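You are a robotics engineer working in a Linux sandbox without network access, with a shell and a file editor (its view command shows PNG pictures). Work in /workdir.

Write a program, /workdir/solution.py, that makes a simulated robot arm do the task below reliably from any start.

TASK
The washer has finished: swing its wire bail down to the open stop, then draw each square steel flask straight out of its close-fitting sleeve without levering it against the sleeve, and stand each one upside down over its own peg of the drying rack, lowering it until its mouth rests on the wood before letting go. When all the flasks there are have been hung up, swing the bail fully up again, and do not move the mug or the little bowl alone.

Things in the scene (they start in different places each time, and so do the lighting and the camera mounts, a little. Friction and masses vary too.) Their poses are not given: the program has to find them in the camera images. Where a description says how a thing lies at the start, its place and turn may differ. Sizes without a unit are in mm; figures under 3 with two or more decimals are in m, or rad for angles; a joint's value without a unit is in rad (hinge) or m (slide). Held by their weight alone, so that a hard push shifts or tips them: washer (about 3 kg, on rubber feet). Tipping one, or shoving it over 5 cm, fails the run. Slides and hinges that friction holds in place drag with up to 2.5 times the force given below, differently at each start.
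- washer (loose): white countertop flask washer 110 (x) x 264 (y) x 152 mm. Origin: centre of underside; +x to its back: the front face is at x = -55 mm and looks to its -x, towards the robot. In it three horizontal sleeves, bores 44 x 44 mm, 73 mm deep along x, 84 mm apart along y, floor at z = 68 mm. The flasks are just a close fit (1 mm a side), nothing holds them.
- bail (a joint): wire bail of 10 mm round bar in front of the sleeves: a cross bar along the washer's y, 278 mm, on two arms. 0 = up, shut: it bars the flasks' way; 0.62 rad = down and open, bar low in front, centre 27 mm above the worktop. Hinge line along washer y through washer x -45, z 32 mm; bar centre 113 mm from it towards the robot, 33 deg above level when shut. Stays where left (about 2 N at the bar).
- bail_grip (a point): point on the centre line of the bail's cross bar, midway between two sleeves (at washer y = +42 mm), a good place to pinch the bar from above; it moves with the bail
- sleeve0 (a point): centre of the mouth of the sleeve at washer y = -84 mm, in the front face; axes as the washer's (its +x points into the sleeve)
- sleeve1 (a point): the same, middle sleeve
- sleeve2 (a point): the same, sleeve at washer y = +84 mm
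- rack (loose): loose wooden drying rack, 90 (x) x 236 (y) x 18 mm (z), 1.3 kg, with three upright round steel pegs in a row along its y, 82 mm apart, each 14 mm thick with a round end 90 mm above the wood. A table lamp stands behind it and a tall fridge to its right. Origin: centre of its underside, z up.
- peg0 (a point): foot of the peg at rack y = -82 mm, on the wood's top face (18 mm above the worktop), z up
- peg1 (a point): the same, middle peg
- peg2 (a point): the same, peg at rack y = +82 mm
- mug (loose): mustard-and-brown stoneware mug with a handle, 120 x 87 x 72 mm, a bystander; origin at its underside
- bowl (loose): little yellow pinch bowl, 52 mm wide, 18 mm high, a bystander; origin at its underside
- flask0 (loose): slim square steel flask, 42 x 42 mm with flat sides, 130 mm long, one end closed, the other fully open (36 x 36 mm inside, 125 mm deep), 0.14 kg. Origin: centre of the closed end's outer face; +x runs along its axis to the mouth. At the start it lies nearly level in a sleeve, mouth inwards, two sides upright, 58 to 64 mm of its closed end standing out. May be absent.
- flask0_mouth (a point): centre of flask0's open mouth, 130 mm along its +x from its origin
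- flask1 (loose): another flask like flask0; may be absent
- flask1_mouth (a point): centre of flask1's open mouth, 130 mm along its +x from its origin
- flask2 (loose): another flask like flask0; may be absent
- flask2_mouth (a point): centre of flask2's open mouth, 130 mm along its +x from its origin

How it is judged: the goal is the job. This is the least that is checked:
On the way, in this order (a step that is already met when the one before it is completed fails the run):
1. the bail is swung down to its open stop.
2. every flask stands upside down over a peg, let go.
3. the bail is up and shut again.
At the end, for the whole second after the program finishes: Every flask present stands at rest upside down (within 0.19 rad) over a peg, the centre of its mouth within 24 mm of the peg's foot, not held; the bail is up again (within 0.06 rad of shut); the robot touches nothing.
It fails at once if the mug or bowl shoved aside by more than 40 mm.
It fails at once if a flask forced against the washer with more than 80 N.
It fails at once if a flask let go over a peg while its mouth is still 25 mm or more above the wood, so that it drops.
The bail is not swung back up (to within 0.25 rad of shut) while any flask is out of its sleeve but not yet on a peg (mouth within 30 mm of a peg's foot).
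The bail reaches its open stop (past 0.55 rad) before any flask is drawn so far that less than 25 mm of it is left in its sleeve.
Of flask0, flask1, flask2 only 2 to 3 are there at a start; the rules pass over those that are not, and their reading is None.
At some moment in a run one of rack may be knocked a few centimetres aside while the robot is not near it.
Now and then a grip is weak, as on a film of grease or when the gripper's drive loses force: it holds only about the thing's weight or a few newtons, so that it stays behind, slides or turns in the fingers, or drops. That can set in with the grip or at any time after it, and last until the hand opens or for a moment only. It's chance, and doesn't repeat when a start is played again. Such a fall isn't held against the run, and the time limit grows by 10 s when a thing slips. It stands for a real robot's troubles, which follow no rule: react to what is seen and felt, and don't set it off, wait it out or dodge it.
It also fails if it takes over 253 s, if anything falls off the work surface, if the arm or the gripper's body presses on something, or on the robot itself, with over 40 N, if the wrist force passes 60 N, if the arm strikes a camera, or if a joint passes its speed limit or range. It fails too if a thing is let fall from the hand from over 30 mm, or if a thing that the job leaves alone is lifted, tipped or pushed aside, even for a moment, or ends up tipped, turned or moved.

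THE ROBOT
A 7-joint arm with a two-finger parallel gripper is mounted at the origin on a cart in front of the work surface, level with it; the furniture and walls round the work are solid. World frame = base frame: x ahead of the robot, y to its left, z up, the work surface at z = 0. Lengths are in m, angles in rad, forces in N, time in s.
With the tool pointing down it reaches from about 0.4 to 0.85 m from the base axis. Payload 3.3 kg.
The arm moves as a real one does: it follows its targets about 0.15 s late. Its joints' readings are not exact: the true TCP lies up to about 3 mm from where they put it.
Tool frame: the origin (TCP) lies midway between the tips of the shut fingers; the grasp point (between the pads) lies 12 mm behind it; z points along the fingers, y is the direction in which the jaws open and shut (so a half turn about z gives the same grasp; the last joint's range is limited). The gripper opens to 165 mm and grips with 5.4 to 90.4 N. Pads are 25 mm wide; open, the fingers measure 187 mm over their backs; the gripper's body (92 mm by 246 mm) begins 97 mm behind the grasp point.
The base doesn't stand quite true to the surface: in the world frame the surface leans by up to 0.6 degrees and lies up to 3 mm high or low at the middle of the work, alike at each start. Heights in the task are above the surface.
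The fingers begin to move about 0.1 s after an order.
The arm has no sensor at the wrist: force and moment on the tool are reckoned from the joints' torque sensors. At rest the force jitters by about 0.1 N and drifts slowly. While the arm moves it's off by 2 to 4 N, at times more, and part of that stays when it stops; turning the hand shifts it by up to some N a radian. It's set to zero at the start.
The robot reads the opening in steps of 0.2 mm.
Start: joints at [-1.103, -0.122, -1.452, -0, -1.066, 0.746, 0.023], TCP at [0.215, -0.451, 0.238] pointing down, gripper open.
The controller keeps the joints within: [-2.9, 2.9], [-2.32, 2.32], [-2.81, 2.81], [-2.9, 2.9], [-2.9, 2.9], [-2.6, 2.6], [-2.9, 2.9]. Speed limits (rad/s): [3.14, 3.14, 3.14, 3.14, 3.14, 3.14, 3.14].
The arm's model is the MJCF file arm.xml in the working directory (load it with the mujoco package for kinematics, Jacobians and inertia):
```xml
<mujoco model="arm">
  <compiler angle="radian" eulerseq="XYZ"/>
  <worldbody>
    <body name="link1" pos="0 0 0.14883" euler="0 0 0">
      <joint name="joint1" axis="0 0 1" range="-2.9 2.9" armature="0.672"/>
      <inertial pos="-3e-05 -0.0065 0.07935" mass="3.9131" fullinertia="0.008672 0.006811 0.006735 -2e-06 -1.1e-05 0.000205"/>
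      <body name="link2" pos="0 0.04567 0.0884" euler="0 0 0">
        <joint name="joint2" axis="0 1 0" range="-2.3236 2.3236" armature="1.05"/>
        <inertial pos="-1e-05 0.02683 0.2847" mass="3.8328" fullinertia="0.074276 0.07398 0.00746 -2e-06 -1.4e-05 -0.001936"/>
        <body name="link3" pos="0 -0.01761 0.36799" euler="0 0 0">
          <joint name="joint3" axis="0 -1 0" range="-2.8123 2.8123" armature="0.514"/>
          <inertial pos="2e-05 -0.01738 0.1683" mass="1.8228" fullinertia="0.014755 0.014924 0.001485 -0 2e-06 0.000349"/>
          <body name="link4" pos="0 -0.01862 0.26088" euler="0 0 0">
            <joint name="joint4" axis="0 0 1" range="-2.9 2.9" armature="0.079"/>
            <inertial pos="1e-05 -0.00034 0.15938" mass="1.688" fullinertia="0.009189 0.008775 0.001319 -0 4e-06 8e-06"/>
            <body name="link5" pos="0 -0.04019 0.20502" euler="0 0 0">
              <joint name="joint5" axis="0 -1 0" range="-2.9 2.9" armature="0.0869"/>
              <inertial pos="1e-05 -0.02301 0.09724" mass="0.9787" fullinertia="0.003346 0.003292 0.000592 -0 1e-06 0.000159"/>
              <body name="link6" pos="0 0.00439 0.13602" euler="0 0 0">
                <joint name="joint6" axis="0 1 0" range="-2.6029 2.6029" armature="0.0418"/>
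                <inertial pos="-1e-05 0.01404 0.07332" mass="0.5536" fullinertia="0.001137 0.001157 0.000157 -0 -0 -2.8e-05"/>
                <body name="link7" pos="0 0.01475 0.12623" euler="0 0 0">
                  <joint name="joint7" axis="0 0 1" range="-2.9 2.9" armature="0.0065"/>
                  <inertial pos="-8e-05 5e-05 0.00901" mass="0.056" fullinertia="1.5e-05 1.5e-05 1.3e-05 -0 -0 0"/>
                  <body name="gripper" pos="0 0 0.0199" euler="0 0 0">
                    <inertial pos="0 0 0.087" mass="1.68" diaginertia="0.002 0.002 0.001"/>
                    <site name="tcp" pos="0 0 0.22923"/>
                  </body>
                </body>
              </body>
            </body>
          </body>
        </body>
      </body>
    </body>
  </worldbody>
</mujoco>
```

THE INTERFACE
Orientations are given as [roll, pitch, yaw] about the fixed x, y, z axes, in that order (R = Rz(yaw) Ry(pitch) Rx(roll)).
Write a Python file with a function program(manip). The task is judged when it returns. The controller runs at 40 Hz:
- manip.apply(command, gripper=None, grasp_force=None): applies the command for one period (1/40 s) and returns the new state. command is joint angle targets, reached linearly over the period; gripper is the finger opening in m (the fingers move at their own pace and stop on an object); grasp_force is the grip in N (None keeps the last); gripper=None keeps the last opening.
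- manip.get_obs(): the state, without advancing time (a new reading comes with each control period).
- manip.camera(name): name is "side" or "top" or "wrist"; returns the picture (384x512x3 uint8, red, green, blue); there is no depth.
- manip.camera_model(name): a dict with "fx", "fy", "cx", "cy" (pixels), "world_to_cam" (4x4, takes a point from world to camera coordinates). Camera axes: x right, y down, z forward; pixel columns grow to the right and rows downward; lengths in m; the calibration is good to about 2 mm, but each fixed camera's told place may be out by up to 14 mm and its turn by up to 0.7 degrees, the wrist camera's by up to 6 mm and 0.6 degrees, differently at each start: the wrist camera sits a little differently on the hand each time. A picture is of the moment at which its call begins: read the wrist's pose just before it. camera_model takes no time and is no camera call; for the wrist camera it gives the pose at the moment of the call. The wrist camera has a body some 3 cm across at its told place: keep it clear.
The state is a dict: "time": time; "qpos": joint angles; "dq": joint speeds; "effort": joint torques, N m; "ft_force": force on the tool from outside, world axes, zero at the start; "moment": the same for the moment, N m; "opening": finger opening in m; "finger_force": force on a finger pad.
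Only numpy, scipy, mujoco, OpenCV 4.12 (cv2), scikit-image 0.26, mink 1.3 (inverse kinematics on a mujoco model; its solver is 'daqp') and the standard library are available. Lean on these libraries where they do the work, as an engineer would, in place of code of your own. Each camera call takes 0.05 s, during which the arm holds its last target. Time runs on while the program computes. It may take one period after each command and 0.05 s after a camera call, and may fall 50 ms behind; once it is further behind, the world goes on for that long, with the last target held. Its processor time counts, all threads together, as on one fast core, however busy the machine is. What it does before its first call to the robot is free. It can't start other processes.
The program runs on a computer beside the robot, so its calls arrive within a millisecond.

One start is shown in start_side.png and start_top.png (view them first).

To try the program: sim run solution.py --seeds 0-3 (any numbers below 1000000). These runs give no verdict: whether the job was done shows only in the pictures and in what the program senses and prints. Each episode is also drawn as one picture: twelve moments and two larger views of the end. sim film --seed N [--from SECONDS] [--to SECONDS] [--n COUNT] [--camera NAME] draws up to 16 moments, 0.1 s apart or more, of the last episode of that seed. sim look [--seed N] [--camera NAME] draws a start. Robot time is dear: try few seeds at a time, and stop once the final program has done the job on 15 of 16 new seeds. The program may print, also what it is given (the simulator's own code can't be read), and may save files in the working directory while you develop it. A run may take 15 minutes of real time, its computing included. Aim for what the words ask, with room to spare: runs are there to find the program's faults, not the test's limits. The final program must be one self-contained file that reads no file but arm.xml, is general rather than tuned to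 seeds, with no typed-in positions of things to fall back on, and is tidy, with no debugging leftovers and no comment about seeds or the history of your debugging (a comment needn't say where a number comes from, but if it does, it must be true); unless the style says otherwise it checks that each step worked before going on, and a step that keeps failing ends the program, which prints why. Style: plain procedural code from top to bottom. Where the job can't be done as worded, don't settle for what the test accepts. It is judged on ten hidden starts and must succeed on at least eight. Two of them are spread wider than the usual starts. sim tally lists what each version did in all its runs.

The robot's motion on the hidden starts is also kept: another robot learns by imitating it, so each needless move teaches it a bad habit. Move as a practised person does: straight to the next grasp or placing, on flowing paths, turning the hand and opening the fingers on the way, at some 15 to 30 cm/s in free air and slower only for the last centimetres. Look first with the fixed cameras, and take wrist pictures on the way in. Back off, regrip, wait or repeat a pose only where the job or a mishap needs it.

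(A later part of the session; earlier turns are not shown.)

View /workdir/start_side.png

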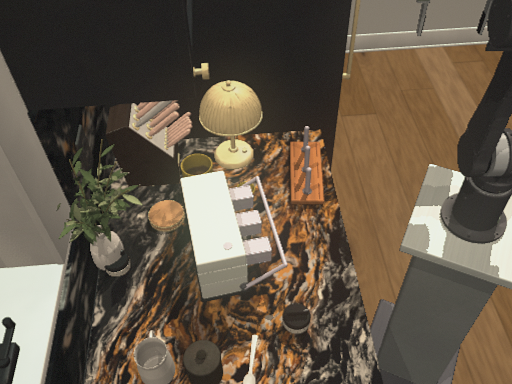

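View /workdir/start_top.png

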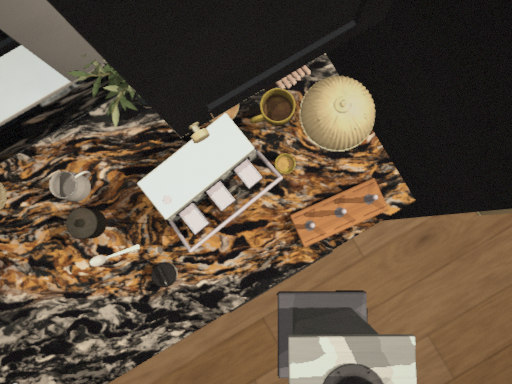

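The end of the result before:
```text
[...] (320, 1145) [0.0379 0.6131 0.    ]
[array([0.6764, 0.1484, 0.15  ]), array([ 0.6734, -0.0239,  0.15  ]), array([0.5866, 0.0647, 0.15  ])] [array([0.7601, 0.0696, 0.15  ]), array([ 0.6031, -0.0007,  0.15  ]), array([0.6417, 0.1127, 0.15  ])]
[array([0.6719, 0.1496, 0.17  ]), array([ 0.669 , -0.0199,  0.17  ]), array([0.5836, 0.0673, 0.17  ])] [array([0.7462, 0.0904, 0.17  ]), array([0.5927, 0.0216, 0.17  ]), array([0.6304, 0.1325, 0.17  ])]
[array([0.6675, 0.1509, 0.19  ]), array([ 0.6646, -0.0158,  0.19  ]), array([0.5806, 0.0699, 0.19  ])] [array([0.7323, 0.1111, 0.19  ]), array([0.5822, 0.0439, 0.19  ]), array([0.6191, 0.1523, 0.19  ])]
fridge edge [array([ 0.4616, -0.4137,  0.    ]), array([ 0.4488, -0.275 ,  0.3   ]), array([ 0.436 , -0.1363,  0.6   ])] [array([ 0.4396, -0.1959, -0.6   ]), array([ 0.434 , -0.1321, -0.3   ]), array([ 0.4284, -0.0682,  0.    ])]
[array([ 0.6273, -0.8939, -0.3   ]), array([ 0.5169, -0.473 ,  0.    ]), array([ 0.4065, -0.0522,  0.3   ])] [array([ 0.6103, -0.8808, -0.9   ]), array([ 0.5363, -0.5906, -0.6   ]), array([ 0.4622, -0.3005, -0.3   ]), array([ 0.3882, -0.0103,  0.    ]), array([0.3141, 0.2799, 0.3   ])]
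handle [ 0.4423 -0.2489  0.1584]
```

```bash
cd /workdir; cat > dev/t3.py <<'E'
from common import *
ims=[d['wrist'][:,:,::-1].copy() for d in ds[:9]]
cv2.imwrite('dev/w.png',np.vstack([np.hstack(ims[i:i+3]) for i in (0,3,6)]))
cv2.imwrite('dev/w2.png',cv2.resize(ims[0][120:],None,fx=3,fy=3,interpolation=cv2.INTER_CUBIC))
for d in ds: print(d['obs']['qpos']-[-1.103, -0.122, -1.452, -0, -1.066, 0.746, 0.023],d['obs']['opening'])
E
python dev/t3.py; MUJOCO_GL=osmesa python -c "
import mujoco;m=mujoco.MjModel.from_xml_path('arm.xml');r=mujoco.Renderer(m);print('ok',mujoco.__version__)" 2>&1 | tail -1;python -c "import matplotlib" ; python -c "import mujoco;print(mujoco.__version__)"
```

View /workdir/dev/w.png

View /workdir/dev/w2.png

```text
[-0.0003  0.0019 -0.0025  0.0018 -0.0011 -0.0022  0.0002] 0.16534500000000002
[-0.0003  0.0019 -0.0025  0.0018 -0.0011 -0.0022  0.0002] 0.16534500000000002
[-0.0003  0.0019 -0.0025  0.0018 -0.0011 -0.0022  0.0002] 0.16534500000000002
[-0.0003  0.0019 -0.0025  0.0018 -0.0011 -0.0021  0.0002] 0.16534500000000002
[-0.0003  0.0019 -0.0025  0.0018 -0.0011 -0.0022  0.0002] 0.16534500000000002
[-0.0003  0.0019 -0.0025  0.0018 -0.0011 -0.0022  0.0002] 0.16534500000000002
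[-0.0003  0.0019 -0.0025  0.0018 -0.0011 -0.0021  0.0002] 0.16534500000000002
[-0.0003  0.0019 -0.0025  0.0018 -0.0011 -0.0022  0.0002] 0.16534500000000002
[-0.0003  0.0019 -0.0025  0.0018 -0.0011 -0.0021  0.0002] 0.16534500000000002
[-0.0003  0.0019 -0.0025  0.0018 -0.0011 -0.0022  0.0002] 0.16534500000000002
[-0.0003  0.0019 -0.0025  0.0018 -0.0011 -0.0022  0.0002] 0.16534500000000002
[-0.0003  0.0019 -0.0025  0.0018 -0.0011 -0.0021  0.0002] 0.16534500000000002
[-0.0003  0.0019 -0.0025  0.0018 -0.0011 -0.0022  0.0002] 0.16534500000000002
[-0.0003  0.0019 -0.0025  0.0018 -0.0011 -0.0022  0.0002] 0.16534500000000002
[-0.0003  0.0019 -0.0025  0.0018 -0.0011 -0.0022  0.0002] 0.16534500000000002
[-0.0003  0.0019 -0.0025  0.0018 -0.0011 -0.0022  0.0002] 0.16534500000000002
AttributeError: 'NoneType' object has no attribute 'glGetError'
3.10.0
Traceback (most recent call last):
  File "<string>", line 1, in <module>
    import matplotlib
ModuleNotFoundError: No module named 'matplotlib'
```

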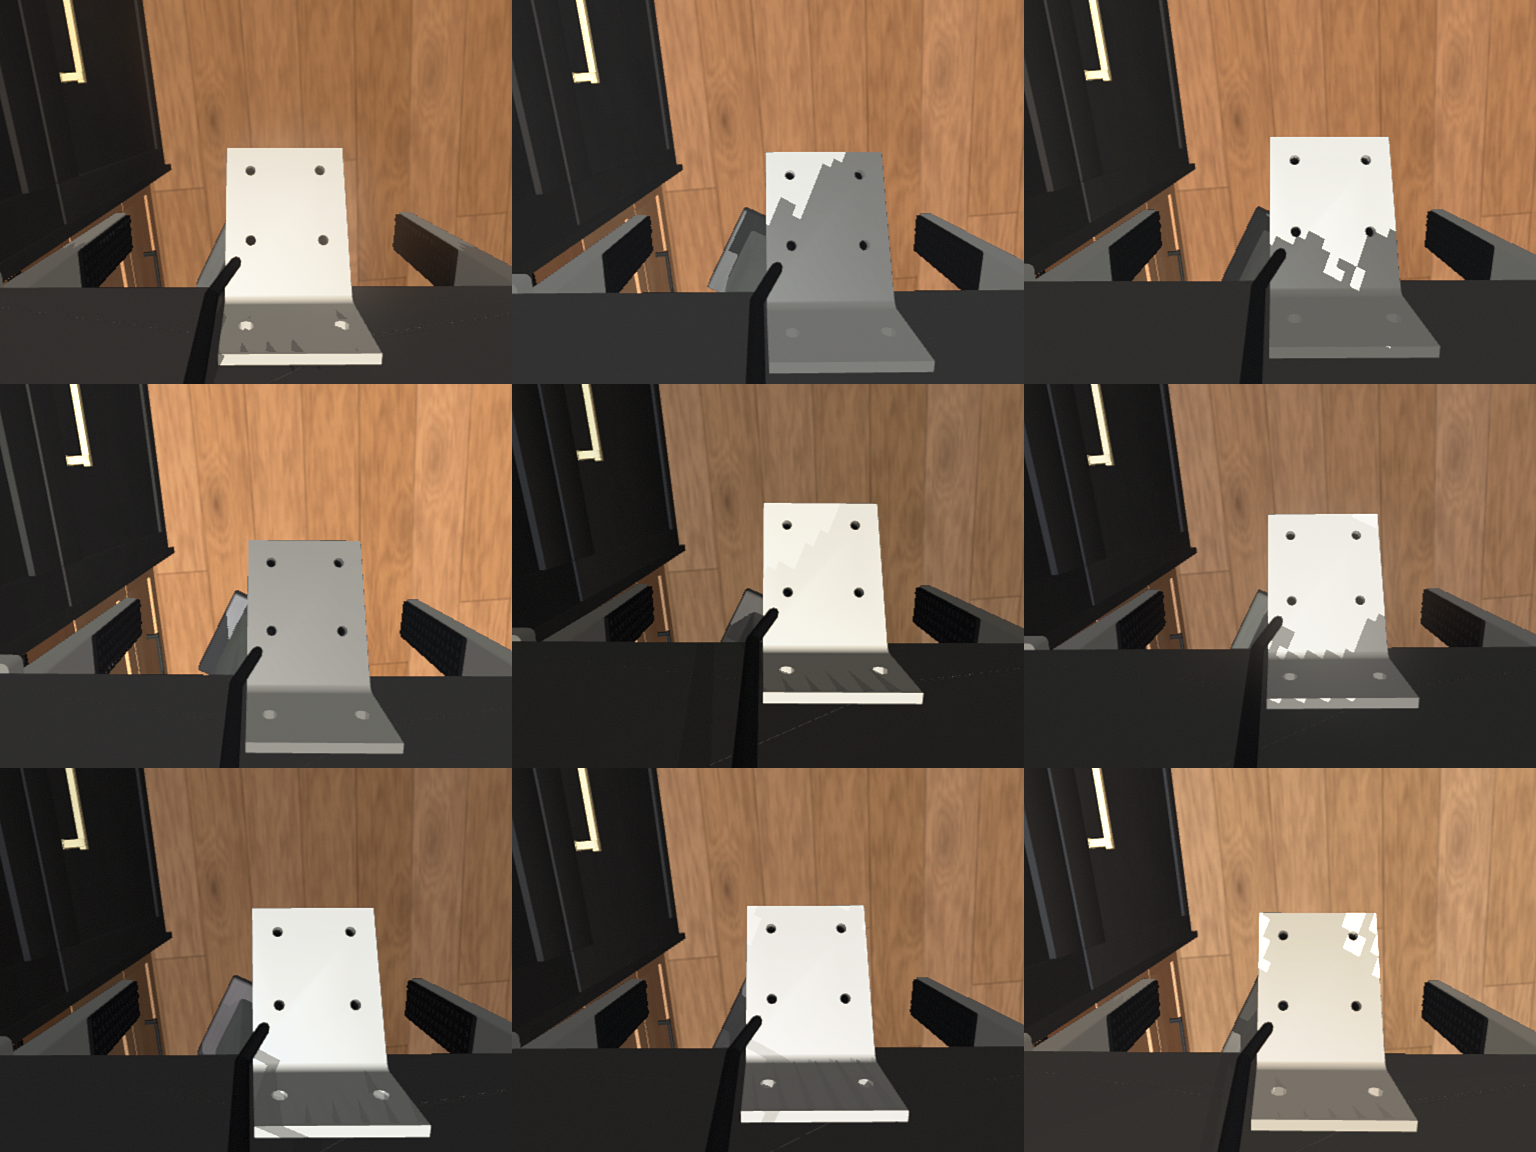

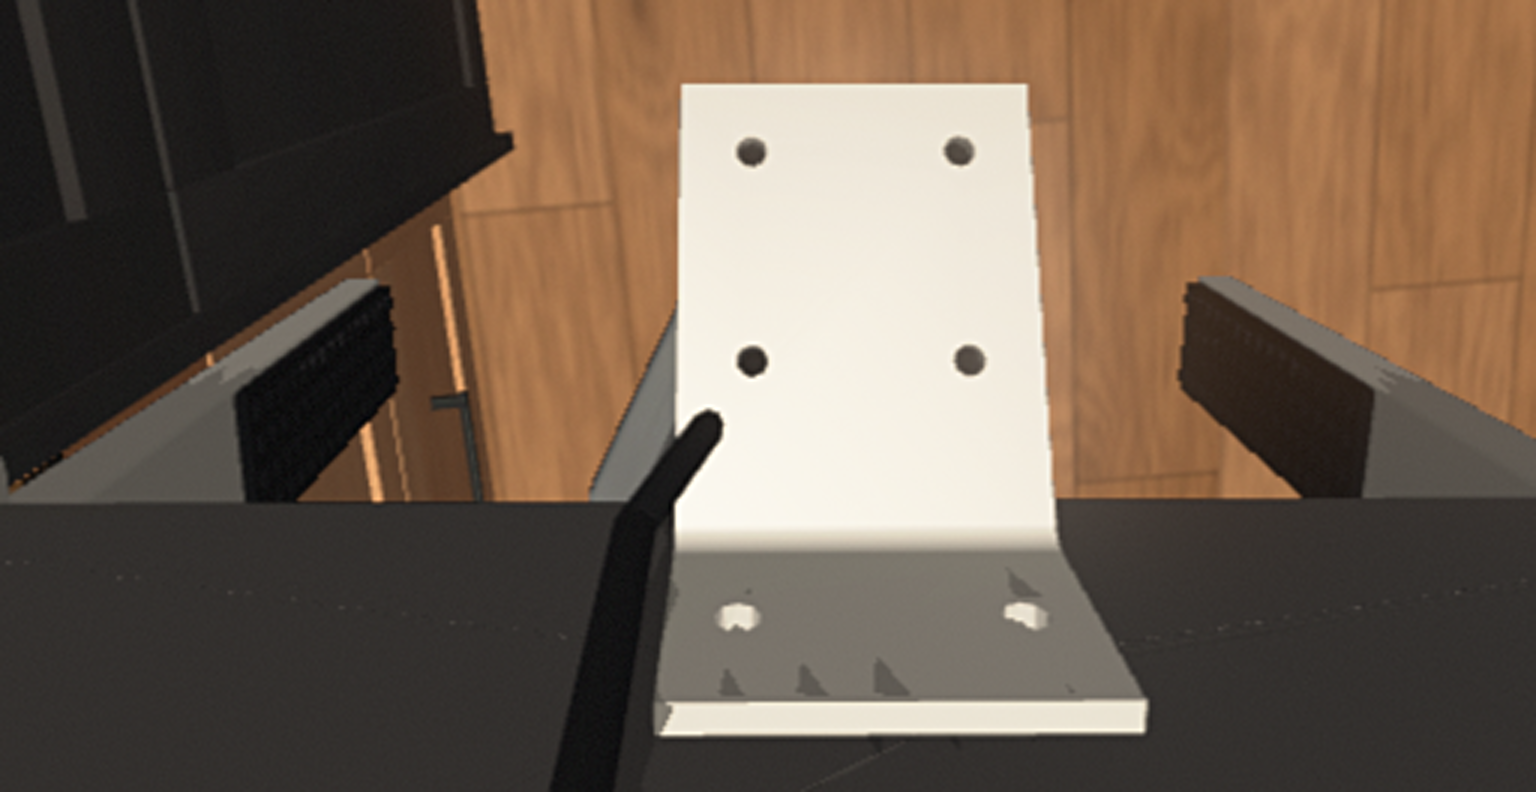

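```bash
cd /workdir; cat > dev/coarse.py <<'E'
from common import *
import time
def Kmat(m): return np.array([[m['fx'],0,m['cx']],[0,m['fy'],m['cy']],[0,0,1]])
CELL=0.004;X0,Y0,N=0.15,-0.35,230
def rectify(img,m,z,yaw=0,c=(0.55,0.2),n=230,cell=CELL):
    cs,sn=np.cos(yaw),np.sin(yaw)
    A=np.array([[cs*cell,-sn*cell,0],[sn*cell,cs*cell,0],[0,0,z],[0,0,1.]]);A[:2,2]=np.array(c)-A[:2,:2]@[n/2,n/2]
    H=Kmat(m)@m['world_to_cam'][:3]@A
    return cv2.warpPerspective(img,H,(n,n),flags=cv2.INTER_LINEAR|cv2.WARP_INVERSE_MAP),A
def find(score,m,z,size):
    best=(-9,)
    w,h=[int(round(s/CELL/2))*2-1 for s in size]
    for yaw in np.radians(np.arange(-60,120,4)):
        r,A=rectify(score,m,z,yaw)
        i=cv2.boxFilter(r,-1,(w,h),normalize=False);o=cv2.boxFilter(r,-1,(w+8,h+8),normalize=False)
        s=i/(w*h)-(o-i)/((w+8)*(h+8)-w*h)
        _,v,_,p=cv2.minMaxLoc(s)
        if v>best[0]: best=(v,*(A@[*p,1])[:2],yaw)
    return best
def scores(img):
    hsv=cv2.cvtColor(img.astype(np.float32)/255,cv2.COLOR_RGB2HSV);h,s,v=cv2.split(hsv)
    white=((s<0.24)&(v>0.55)).astype(np.float32)
    wood=((h>15)&(h<34)&(s>0.42)&(s<0.75)&(v>0.55)).astype(np.float32)
    return white,wood
if __name__=='__main__':
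  out=[];ims=[]
  for d in ds:
    t=time.time();w,o=scores(d['top']);a=find(w,d['top_model'],0.152,(0.11,0.264));b=find(o,d['top_model'],0.018,(0.09,0.236))
    print(np.array(a),np.array(b),'r %.3f az %.0f yaw %.0f'%(np.hypot(a[1],a[2]),np.degrees(np.arctan2(a[2],a[1])),np.degrees(a[3])),round(time.time()-t,3));out.append(a[1:]+b[1:])
    ims.append(np.dstack([w,o,o])*255)
    hsv=cv2.cvtColor(d['top'].astype(np.float32)/255,cv2.COLOR_RGB2HSV)
    print('      ',np.median(rectify(hsv,d['top_model'],.152,a[3],a[1:3],20)[0].reshape(-1,3),0),np.median(rectify(hsv,d['top_model'],.018,b[3],b[1:3],18)[0].reshape(-1,3),0),np.median(rectify(hsv,d['top_model'],.22,0,(.665,.067),24)[0].reshape(-1,3),0),np.median(rectify(hsv,d['top_model'],0,0,(.7,-.2),24)[0].reshape(-1,3),0))
  np.save('dev/poses.npy',out)
  cv2.imwrite('dev/w.png',cv2.resize(np.vstack([np.hstack(ims[i:i+4]) for i in (0,4,8,12)]),None,fx=.75,fy=.75,interpolation=cv2.INTER_AREA))
E
python dev/coarse.py
```

View /workdir/dev/w.png

```text
[0.8592 0.7385 0.8167 0.4887] [0.5666 0.4941 0.0467 0.2793] r 1.101 az 48 yaw 28 0.161
       [25.6052  0.0492  0.4146] [27.0582  0.5781  0.7493] [41.114   0.3291  0.8651] [63.8379  0.1477  0.1025]
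[0.8381 0.5222 0.3876 0.9774] [0.6533 0.4801 0.143  0.9076] r 0.650 az 37 yaw 56 0.155
       [41.9999  0.0855  0.9154] [27.5757  0.5477  0.6968] [40.9451  0.3094  0.7836] [66.877   0.1136  0.1187]
[0.8131 0.566  0.355  0.6283] [0.628  0.5081 0.0134 0.6981] r 0.668 az 32 yaw 36 0.133
       [41.0027  0.0798  0.949 ] [28.4338  0.5361  0.707 ] [40.0701  0.2993  0.7713] [132.2989   0.1142   0.1083]
[0.8704 0.5398 0.3823 0.5585] [0.5701 0.4828 0.0775 0.8378] r 0.662 az 35 yaw 32 0.175
       [73.853   0.0475  0.929 ] [29.5794  0.5503  0.7482] [40.9703  0.31    0.8293] [47.5623  0.1344  0.1229]
[0.818  0.5307 0.4057 0.8378] [ 0.5705  0.5102  0.0899 -0.2094] r 0.668 az 37 yaw 48 0.175
       [219.6342   0.0547   0.9157] [29.4217  0.5555  0.8241] [47.333   0.2575  0.8226] [110.7618   0.1766   0.0828]
[0.7977 0.4736 0.3324 0.4189] [0.5817 0.5038 0.04   0.1396] r 0.579 az 35 yaw 24 0.171
       [214.5232   0.0448   0.8746] [30.06    0.5218  0.8169] [47.3465  0.2119  0.7969] [103.4269   0.1597   0.0881]
[0.8151 0.7385 0.8167 0.4887] [0.5293 0.4758 0.0027 0.6283] r 1.101 az 48 yaw 28 0.175
       [227.256    0.0214   0.7884] [30.8604  0.4955  0.8149] [43.2496  0.2337  0.7894] [42.6659  0.1907  0.1076]
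[0.7622 0.5537 0.3177 0.1396] [0.6056 0.4907 0.0331 0.9076] r 0.638 az 30 yaw 8 0.178
       [219.8996   0.0285   0.9059] [28.3983  0.5438  0.7504] [43.6313  0.2772  0.8217] [127.5642   0.1477   0.0899]
[0.8258 0.5862 0.396  0.4887] [0.4136 0.4793 0.0083 0.3491] r 0.707 az 34 yaw 28 0.174
       [212.9694   0.0571   0.8828] [29.0649  0.568   0.8099] [48.8977  0.2805  0.787 ] [75.6497  0.192   0.0891]
[0.8242 0.5246 0.3586 0.4887] [0.662  0.4746 0.0351 0.4189] r 0.635 az 34 yaw 28 0.184
       [216.9756   0.0286   0.8683] [29.4694  0.5635  0.7405] [42.0715  0.3091  0.7733] [124.4619   0.1809   0.0815]
[0.8074 0.4774 0.3082 0.2793] [0.6442 0.5383 0.0261 0.4887] r 0.568 az 33 yaw 16 0.194
       [50.63    0.071   0.9114] [27.2979  0.5493  0.7667] [39.8006  0.3229  0.8261] [96.2205  0.1261  0.1084]
[0.8886 0.5301 0.3635 0.6283] [0.6315 0.4712 0.0628 0.7679] r 0.643 az 34 yaw 36 0.198
       [42.3919  0.0912  0.9255] [28.6331  0.5523  0.691 ] [40.9011  0.2908  0.8507] [92.8453  0.1181  0.1122]
[0.8075 0.5663 0.386  0.6981] [ 0.6032  0.4727  0.1099 -0.1396] r 0.685 az 34 yaw 40 0.213
       [217.341    0.0227   0.9002] [28.489   0.5352  0.7446] [43.0966  0.2752  0.8252] [126.5626   0.1485   0.0877]
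[0.7656 0.5868 0.3615 0.6981] [0.6522 0.4291 0.1418 0.6283] r 0.689 az 32 yaw 40 0.15
       [78.6004  0.0434  0.908 ] [28.6126  0.5467  0.6992] [41.7883  0.3009  0.7623] [54.3969  0.1533  0.1086]
[0.8574 0.7385 0.8167 0.4887] [0.6498 0.4865 0.1112 2.0246] r 1.101 az 48 yaw 28 0.142
       [34.9048  0.1075  0.8376] [27.5096  0.5658  0.6802] [39.8955  0.315   0.8283] [92.3043  0.1454  0.0998]
[0.798  0.5578 0.3774 0.3491] [0.5061 0.4575 0.1272 0.8378] r 0.673 az 34 yaw 20 0.153
       [216.9314   0.0317   0.8611] [28.7492  0.5316  0.7933] [45.3658  0.2462  0.7918] [80.7031  0.201   0.0839]
[ WARN:0@3.298] global loadsave.cpp:1063 imwrite_ Unsupported depth image for selected encoder is fallbacked to CV_8U.
```

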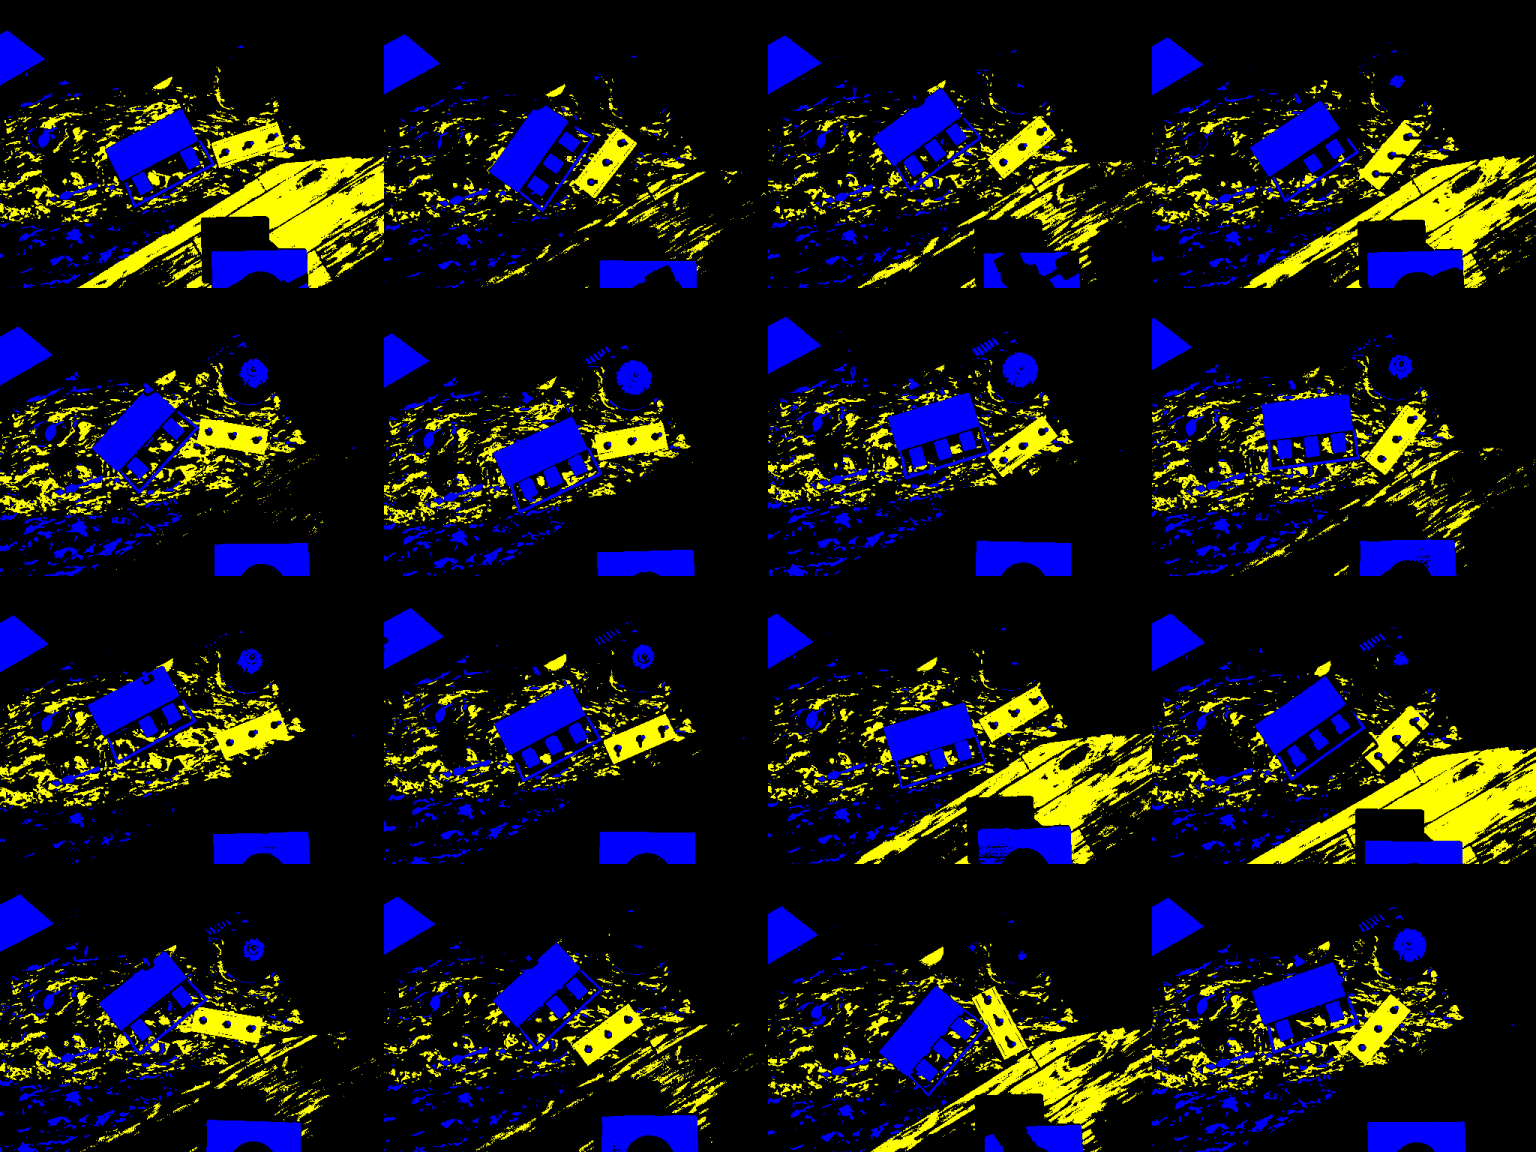

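```bash
cd /workdir; sed -i 's|        _,v,_,p=cv2.minMaxLoc(s)|        g=np.mgrid[:230,:230];rr=np.hypot(A[0,0]*g[1]+A[0,1]*g[0]+A[0,2],A[1,0]*g[1]+A[1,1]*g[0]+A[1,2]);s[(rr>.9)\|(rr<.33)]=-1\n&|' dev/coarse.py; python dev/coarse.py 2>&1 | grep yaw | cut -c1-100; cat > dev/kin.py <<'E'
from common import *
import mink,time
from scipy.spatial.transform import Rotation as Ro, Slerp
cfg=mink.Configuration(M);ft=mink.FrameTask('tcp','site',1.0,0.5,lm_damping=0.0)
pt=mink.PostureTask(M,cost=np.array([.0,.0,.0,1,1,0,0])*0.004);pt.set_target(np.array([0,0,-1.5,0,-.9,.5,0]))
lim=[mink.ConfigurationLimit(M)]
def ik(q,T,n=3):
    cfg.update(q);ft.set_target(mink.SE3.from_matrix(T))
    for _ in range(n): cfg.integrate_inplace(mink.solve_ik(cfg,[ft,pt],1.0,'daqp',damping=1e-3,limits=lim),1.0)
    return cfg.q.copy()
def P(p,R):
    T=np.eye(4);T[:3,:3]=R;T[:3,3]=p;return T
Rz=lambda a:Ro.from_euler('z',a).as_matrix();Ry=lambda a:Ro.from_euler('y',a).as_matrix()
def track(q,A,B,n=30):
    sl=Slerp([0,1],Ro.from_matrix([A[:3,:3],B[:3,:3]]));qs=[]
    for s in np.linspace(0,1,n): q=ik(q,P(A[:3,3]*(1-s)+B[:3,3]*s,sl(s).as_matrix()));qs.append(q)
    return q,np.abs(np.diff(qs,axis=0)).sum(0)
def show(n,q,T):
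    e=np.linalg.norm(fk(q)[:3,3]-T[:3,3]);print(n,q.round(2),'e%.4f'%e,'j3',D.xpos[3].round(2),'j5',D.xpos[5].round(2),'j6',D.xpos[6].round(2))
if __name__=='__main__':
 poses=np.load('dev/poses.npy');q0=ds[0]['obs']['qpos']
 for i in (0,10,1,7):
  w=poses[i,:3];r=poses[i,3:];W=P([*w[:2],0],Rz(w[2]));print('seed',i)
  th=np.radians(42);T0=fk(q0)
  for sg in (1,-1):
    R=Ry(np.pi-np.radians(25))@Rz(sg*np.pi/2)
    B=W@P([-.14,.042,.094],R);q,tr=track(q0,T0,B);show('bail',q,B)
    B2=W@P([-.158,.042,.027],R);q,tr=track(q,B,B2);show('bail2',q,B2)
  G=W@P([-.08,-.084,.085],Ry(np.pi/2+th));q,tr=track(q,B2,G);show('grasp',q,G)
  O=W@P([-.16,-.084,.085],Ry(np.pi/2+th));qo,tr=track(q,G,O);show('out',qo,O)
  for psi in (-170,-120,60,90,120,150,180):
    H=P([*r[:2],.22],Rz(np.radians(psi))@Ry(np.pi+th));q,tr=track(qo,O,H);show(f'hang {psi}',q,H)
 t=time.time();ik(q,H,100);print((time.time()-t)/100)
E
python dev/kin.py
```

```text
[0.8482 0.4888 0.3577 0.4887] [0.5666 0.4941 0.0467 0.2793] r 0.606 az 36 yaw 28 0.436
[0.8381 0.5222 0.3876 0.9774] [0.6533 0.4801 0.143  0.9076] r 0.650 az 37 yaw 56 0.298
[0.8131 0.566  0.355  0.6283] [0.628  0.5081 0.0134 0.6981] r 0.668 az 32 yaw 36 0.292
[0.8704 0.5398 0.3823 0.5585] [0.5701 0.4828 0.0775 0.8378] r 0.662 az 35 yaw 32 0.297
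[0.818  0.5307 0.4057 0.8378] [ 0.5705  0.5102  0.0899 -0.2094] r 0.668 az 37 yaw 48 0.285
[0.7977 0.4736 0.3324 0.4189] [0.5817 0.5038 0.04   0.1396] r 0.579 az 35 yaw 24 0.385
[0.7805 0.5346 0.3008 0.3491] [0.5293 0.4758 0.0027 0.6283] r 0.613 az 29 yaw 20 0.461
[0.7622 0.5537 0.3177 0.1396] [0.6056 0.4907 0.0331 0.9076] r 0.638 az 30 yaw 8 0.478
[0.8258 0.5862 0.396  0.4887] [0.4136 0.4793 0.0083 0.3491] r 0.707 az 34 yaw 28 0.516
[0.8242 0.5246 0.3586 0.4887] [0.662  0.4746 0.0351 0.4189] r 0.635 az 34 yaw 28 0.443
[0.8074 0.4774 0.3082 0.2793] [0.6442 0.5383 0.0261 0.4887] r 0.568 az 33 yaw 16 0.364
[0.8886 0.5301 0.3635 0.6283] [0.6315 0.4712 0.0628 0.7679] r 0.643 az 34 yaw 36 0.323
[0.8075 0.5663 0.386  0.6981] [ 0.6032  0.4727  0.1099 -0.1396] r 0.685 az 34 yaw 40 0.385
[0.7656 0.5868 0.3615 0.6981] [0.6522 0.4291 0.1418 0.6283] r 0.689 az 32 yaw 40 0.384
[0.7395 0.4623 0.3597 0.8378] [0.6498 0.4865 0.1112 2.0246] r 0.586 az 38 yaw 48 0.578
[0.798  0.5578 0.3774 0.3491] [0.5061 0.4575 0.1272 0.8378] r 0.673 az 34 yaw 20 0.5
seed 0
bail [ 0.99 -0.68 -2.24 -0.22 -0.85  0.35  2.12] e0.0000 j3 [-0.15 -0.18  0.52] j5 [0.15 0.18 0.54] j6 [0.22 0.25 0.44]
bail2 [ 1.03 -0.69 -2.37 -0.25 -0.85  0.24  2.19] e0.0000 j3 [-0.14 -0.19  0.52] j5 [0.14 0.18 0.48] j6 [0.2  0.24 0.37]
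bail [ 0.73 -0.13 -2.39  2.9  -2.14 -2.6   2.01] e0.0016 j3 [-0.05 -0.01  0.6 ] j5 [0.2  0.24 0.3 ] j6 [0.19 0.27 0.43]
bail2 [ 0.71 -0.23 -2.61  2.87 -1.81 -2.16  2.02] e0.0001 j3 [-0.08 -0.03  0.6 ] j5 [0.14 0.19 0.25] j6 [0.18 0.26 0.36]
grasp [ 0.17  0.46 -2.75  2.9  -2.89 -1.88  2.9 ] e0.0920 j3 [0.15 0.06 0.57] j5 [0.11 0.07 0.1 ] j6 [0.15 0.08 0.23]
out [-0.28  0.35 -2.81  2.42 -2.9  -2.    2.9 ] e0.1053 j3 [ 0.13 -0.01  0.58] j5 [0.1  0.01 0.12] j6 [0.13 0.02 0.25]
hang -170 [ 0.12 -0.36 -2.44  2.9  -2.29 -2.6   0.19] e0.0403 j3 [-0.13  0.01  0.58] j5 [0.26 0.08 0.34] j6 [0.23 0.1  0.48]
hang -120 [-2.44  2.32 -2.81  2.9  -2.9  -1.99  2.9 ] e0.3408 j3 [-0.19 -0.19 -0.01] j5 [0.15 0.06 0.19] j6 [ 0.07 -0.01  0.1 ]
hang 60 [ 0.29  0.3  -1.56  2.65 -0.77 -2.6   2.4 ] e0.0000 j3 [0.1  0.06 0.59] j5 [0.51 0.2  0.44] j6 [0.61 0.28 0.49]
hang 90 [ 0.37  0.11 -1.81  2.47 -1.05 -2.6   2.07] e0.0000 j3 [0.03 0.04 0.6 ] j5 [0.42 0.21 0.42] j6 [0.49 0.31 0.49]
hang 120 [ 0.36 -0.14 -2.08  2.35 -1.37 -2.56  1.71] e0.0000 j3 [-0.06  0.01  0.6 ] j5 [0.34 0.17 0.41] j6 [0.36 0.27 0.49]
hang 150 [ 0.2  -0.39 -2.33  2.43 -1.73 -2.47  1.15] e0.0001 j3 [-0.14 -0.    0.58] j5 [0.27 0.1  0.38] j6 [0.27 0.18 0.49]
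hang 180 [ 0.07 -0.39 -2.43  2.9  -2.23 -2.6   0.28] e0.0133 j3 [-0.14  0.02  0.58] j5 [0.27 0.07 0.36] j6 [0.24 0.09 0.49]
seed 10
bail [ 1.12 -0.7  -2.26 -0.33 -0.87  0.43  2.45] e0.0000 j3 [-0.13 -0.2   0.52] j5 [0.13 0.19 0.54] j6 [0.19 0.26 0.44]
bail2 [ 1.17 -0.7  -2.39 -0.36 -0.85  0.34  2.55] e0.0000 j3 [-0.12 -0.21  0.52] j5 [0.11 0.2  0.48] j6 [0.17 0.26 0.37]
bail [ 1.12 -0.7  -2.26 -0.33 -0.86  0.44 -0.69] e0.0000 j3 [-0.13 -0.2   0.52] j5 [0.13 0.19 0.54] j6 [0.19 0.26 0.44]
bail2 [ 1.17 -0.71 -2.39 -0.36 -0.85  0.35 -0.59] e0.0000 j3 [-0.12 -0.21  0.52] j5 [0.11 0.2  0.48] j6 [0.17 0.26 0.37]
grasp [ 1.01 -1.45 -2.79 -0.57 -0.86  0.32  0.78] e0.0000 j3 [-0.22 -0.3   0.28] j5 [0.06 0.06 0.41] j6 [0.17 0.12 0.34]
out [ 1.93 -1.73 -2.81 -0.92 -1.62  0.32  1.24] e0.0004 j3 [ 0.1  -0.35  0.18] j5 [0.   0.04 0.43] j6 [0.09 0.1  0.35]
hang -170 [ 0.32 -0.59 -2.   -0.21 -1.58 -0.57 -2.9 ] e0.0350 j3 [-0.2  -0.04  0.54] j5 [0.25 0.05 0.63] j6 [0.28 0.03 0.49]
hang -120 [-0.58 -0.28 -1.85  0.73 -0.88  0.72  1.53] e0.0000 j3 [-0.07  0.08  0.59] j5 [ 0.29 -0.22  0.56] j6 [ 0.41 -0.2   0.49]
hang 60 [ 0.44  0.44 -1.11 -0.48 -0.93  1.24 -0.77] e0.0000 j3 [0.13 0.09 0.57] j5 [0.57 0.24 0.6 ] j6 [0.67 0.23 0.51]
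hang 90 [ 0.6   0.17 -1.45 -0.63 -0.96  0.96 -1.08] e0.0000 j3 [0.03 0.06 0.6 ] j5 [0.45 0.28 0.6 ] j6 [0.55 0.27 0.51]
hang 120 [ 0.7  -0.17 -1.8  -0.72 -0.99  0.66 -1.4 ] e0.0000 j3 [-0.07 -0.02  0.6 ] j5 [0.32 0.25 0.6 ] j6 [0.42 0.24 0.51]
hang 150 [ 0.67 -0.56 -2.08 -0.69 -1.02  0.33 -1.89] e0.0000 j3 [-0.17 -0.1   0.55] j5 [0.22 0.15 0.6 ] j6 [0.33 0.14 0.51]
hang 180 [ 0.21 -0.78 -2.14 -0.17 -1.06 -0.   -2.9 ] e0.0019 j3 [-0.26 -0.03  0.5 ] j5 [0.2  0.01 0.6 ] j6 [0.29 0.02 0.5 ]
seed 1
bail [ 0.43 -0.55 -2.14  0.24 -0.86  0.32  0.98] e0.0000 j3 [-0.19 -0.06  0.55] j5 [0.26 0.09 0.53] j6 [0.33 0.15 0.43]
bail2 [ 0.4  -0.54 -2.26  0.27 -0.85  0.21  0.91] e0.0000 j3 [-0.19 -0.05  0.55] j5 [0.26 0.08 0.47] j6 [0.32 0.14 0.36]
bail [ 0.24  0.25 -2.21  1.18 -2.9  -2.48  2.9 ] e0.0880 j3 [0.08 0.05 0.59] j5 [0.35 0.08 0.21] j6 [0.25 0.09 0.31]
bail2 [ 0.27  0.33 -2.21  1.19 -2.9  -2.54  2.9 ] e0.0573 j3 [0.11 0.06 0.58] j5 [0.34 0.09 0.18] j6 [0.26 0.1  0.28]
grasp [-0.51  0.33 -2.79  1.86 -1.6  -0.69  2.9 ] e0.2312 j3 [ 0.12 -0.03  0.59] j5 [ 0.09 -0.03  0.12] j6 [0.19 0.07 0.12]
out [-0.72  0.34 -2.8   1.65 -1.87 -0.98  2.9 ] e0.2004 j3 [ 0.11 -0.06  0.58] j5 [ 0.07 -0.05  0.12] j6 [0.17 0.04 0.16]
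hang -170 [ 0.1  -0.25 -1.95  0.22 -2.68 -1.98  2.9 ] e0.0390 j3 [-0.09  0.02  0.59] j5 [0.37 0.01 0.52] j6 [0.24 0.01 0.48]
hang -120 [-2.36  2.32 -2.81  2.9  -2.9  -2.01  2.9 ] e0.3177 j3 [-0.17 -0.21 -0.01] j5 [0.14 0.07 0.19] j6 [ 0.07 -0.01  0.1 ]
hang 60 [ 0.45  0.37 -1.47  2.73 -0.69 -2.6   2.52] e0.0000 j3 [0.11 0.08 0.58] j5 [0.5  0.29 0.44] j6 [0.6  0.37 0.49]
hang 90 [ 0.54  0.2  -1.7   2.53 -0.94 -2.6   2.19] e0.0000 j3 [0.05 0.06 0.6 ] j5 [0.41 0.3  0.43] j6 [0.47 0.4  0.49]
hang 120 [ 0.57 -0.02 -1.96  2.38 -1.27 -2.6   1.85] e0.0000 j3 [-0.02  0.02  0.61] j5 [0.33 0.26 0.41] j6 [0.35 0.37 0.49]
hang 150 [ 0.47 -0.28 -2.22  2.35 -1.62 -2.53  1.4 ] e0.0000 j3 [-0.1  -0.02  0.59] j5 [0.27 0.18 0.39] j6 [0.25 0.28 0.49]
hang 180 [ 0.01 -0.26 -2.01  0.28 -2.7  -2.05  2.9 ] e0.0724 j3 [-0.1   0.03  0.59] j5 [ 0.36 -0.02  0.5 ] j6 [ 0.23 -0.01  0.47]
seed 7
bail [ 1.01 -0.41 -2.09 -0.35 -0.78  0.41  2.52] e0.0000 j3 [-0.1  -0.11  0.57] j5 [0.19 0.25 0.54] j6 [0.26 0.31 0.44]
bail2 [ 1.05 -0.37 -2.18 -0.39 -0.81  0.28  2.62] e0.0000 j3 [-0.09 -0.1   0.58] j5 [0.18 0.27 0.48] j6 [0.25 0.31 0.37]
bail [ 1.01 -0.41 -2.09 -0.35 -0.78  0.42 -0.62] e0.0000 j3 [-0.1  -0.11  0.57] j5 [0.19 0.25 0.54] j6 [0.26 0.31 0.44]
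bail2 [ 1.05 -0.38 -2.18 -0.39 -0.81  0.28 -0.52] e0.0000 j3 [-0.09 -0.1   0.58] j5 [0.18 0.27 0.48] j6 [0.25 0.31 0.37]
grasp [ 0.96 -0.88 -2.6  -0.75 -0.72  0.21  1.13] e0.0000 j3 [-0.18 -0.22  0.47] j5 [0.12 0.14 0.43] j6 [0.22 0.18 0.35]
out [ 1.31 -1.26 -2.74 -0.78 -0.93  0.41  1.23] e0.0000 j3 [-0.12 -0.33  0.35] j5 [0.05 0.1  0.42] j6 [0.14 0.17 0.35]
hang -170 [-0.06 -1.08 -2.34  0.17 -0.72  0.45  2.9 ] e0.0001 j3 [-0.32  0.05  0.41] j5 [ 0.12 -0.04  0.55] j6 [ 0.24 -0.03  0.5 ]
hang -120 [-0.63 -0.42 -1.96  0.73 -0.89  0.78  1.52] e0.0000 j3 [-0.11  0.11  0.57] j5 [ 0.24 -0.2   0.56] j6 [ 0.36 -0.19  0.49]
hang 60 [ 0.47  0.33 -1.24 -0.46 -0.95  1.22 -0.72] e0.0000 j3 [0.09 0.08 0.59] j5 [0.53 0.24 0.61] j6 [0.62 0.24 0.51]
hang 90 [ 0.65  0.07 -1.55 -0.61 -0.98  0.97 -1.02] e0.0000 j3 [0.   0.04 0.6 ] j5 [0.4  0.28 0.61] j6 [0.5  0.27 0.51]
hang 120 [ 0.79 -0.27 -1.88 -0.71 -1.01  0.71 -1.35] e0.0000 j3 [-0.09 -0.05  0.59] j5 [0.27 0.25 0.6 ] j6 [0.37 0.24 0.51]
hang 150 [ 0.8  -0.68 -2.15 -0.71 -1.08  0.4  -1.82] e0.0000 j3 [-0.18 -0.15  0.52] j5 [0.18 0.15 0.6 ] j6 [0.28 0.15 0.51]
hang 180 [ 0.29 -0.92 -2.19 -0.21 -1.16 -0.   -2.84] e0.0000 j3 [-0.29 -0.06  0.46] j5 [0.15 0.02 0.6 ] j6 [0.24 0.02 0.5 ]
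0.00030807971954345705
```

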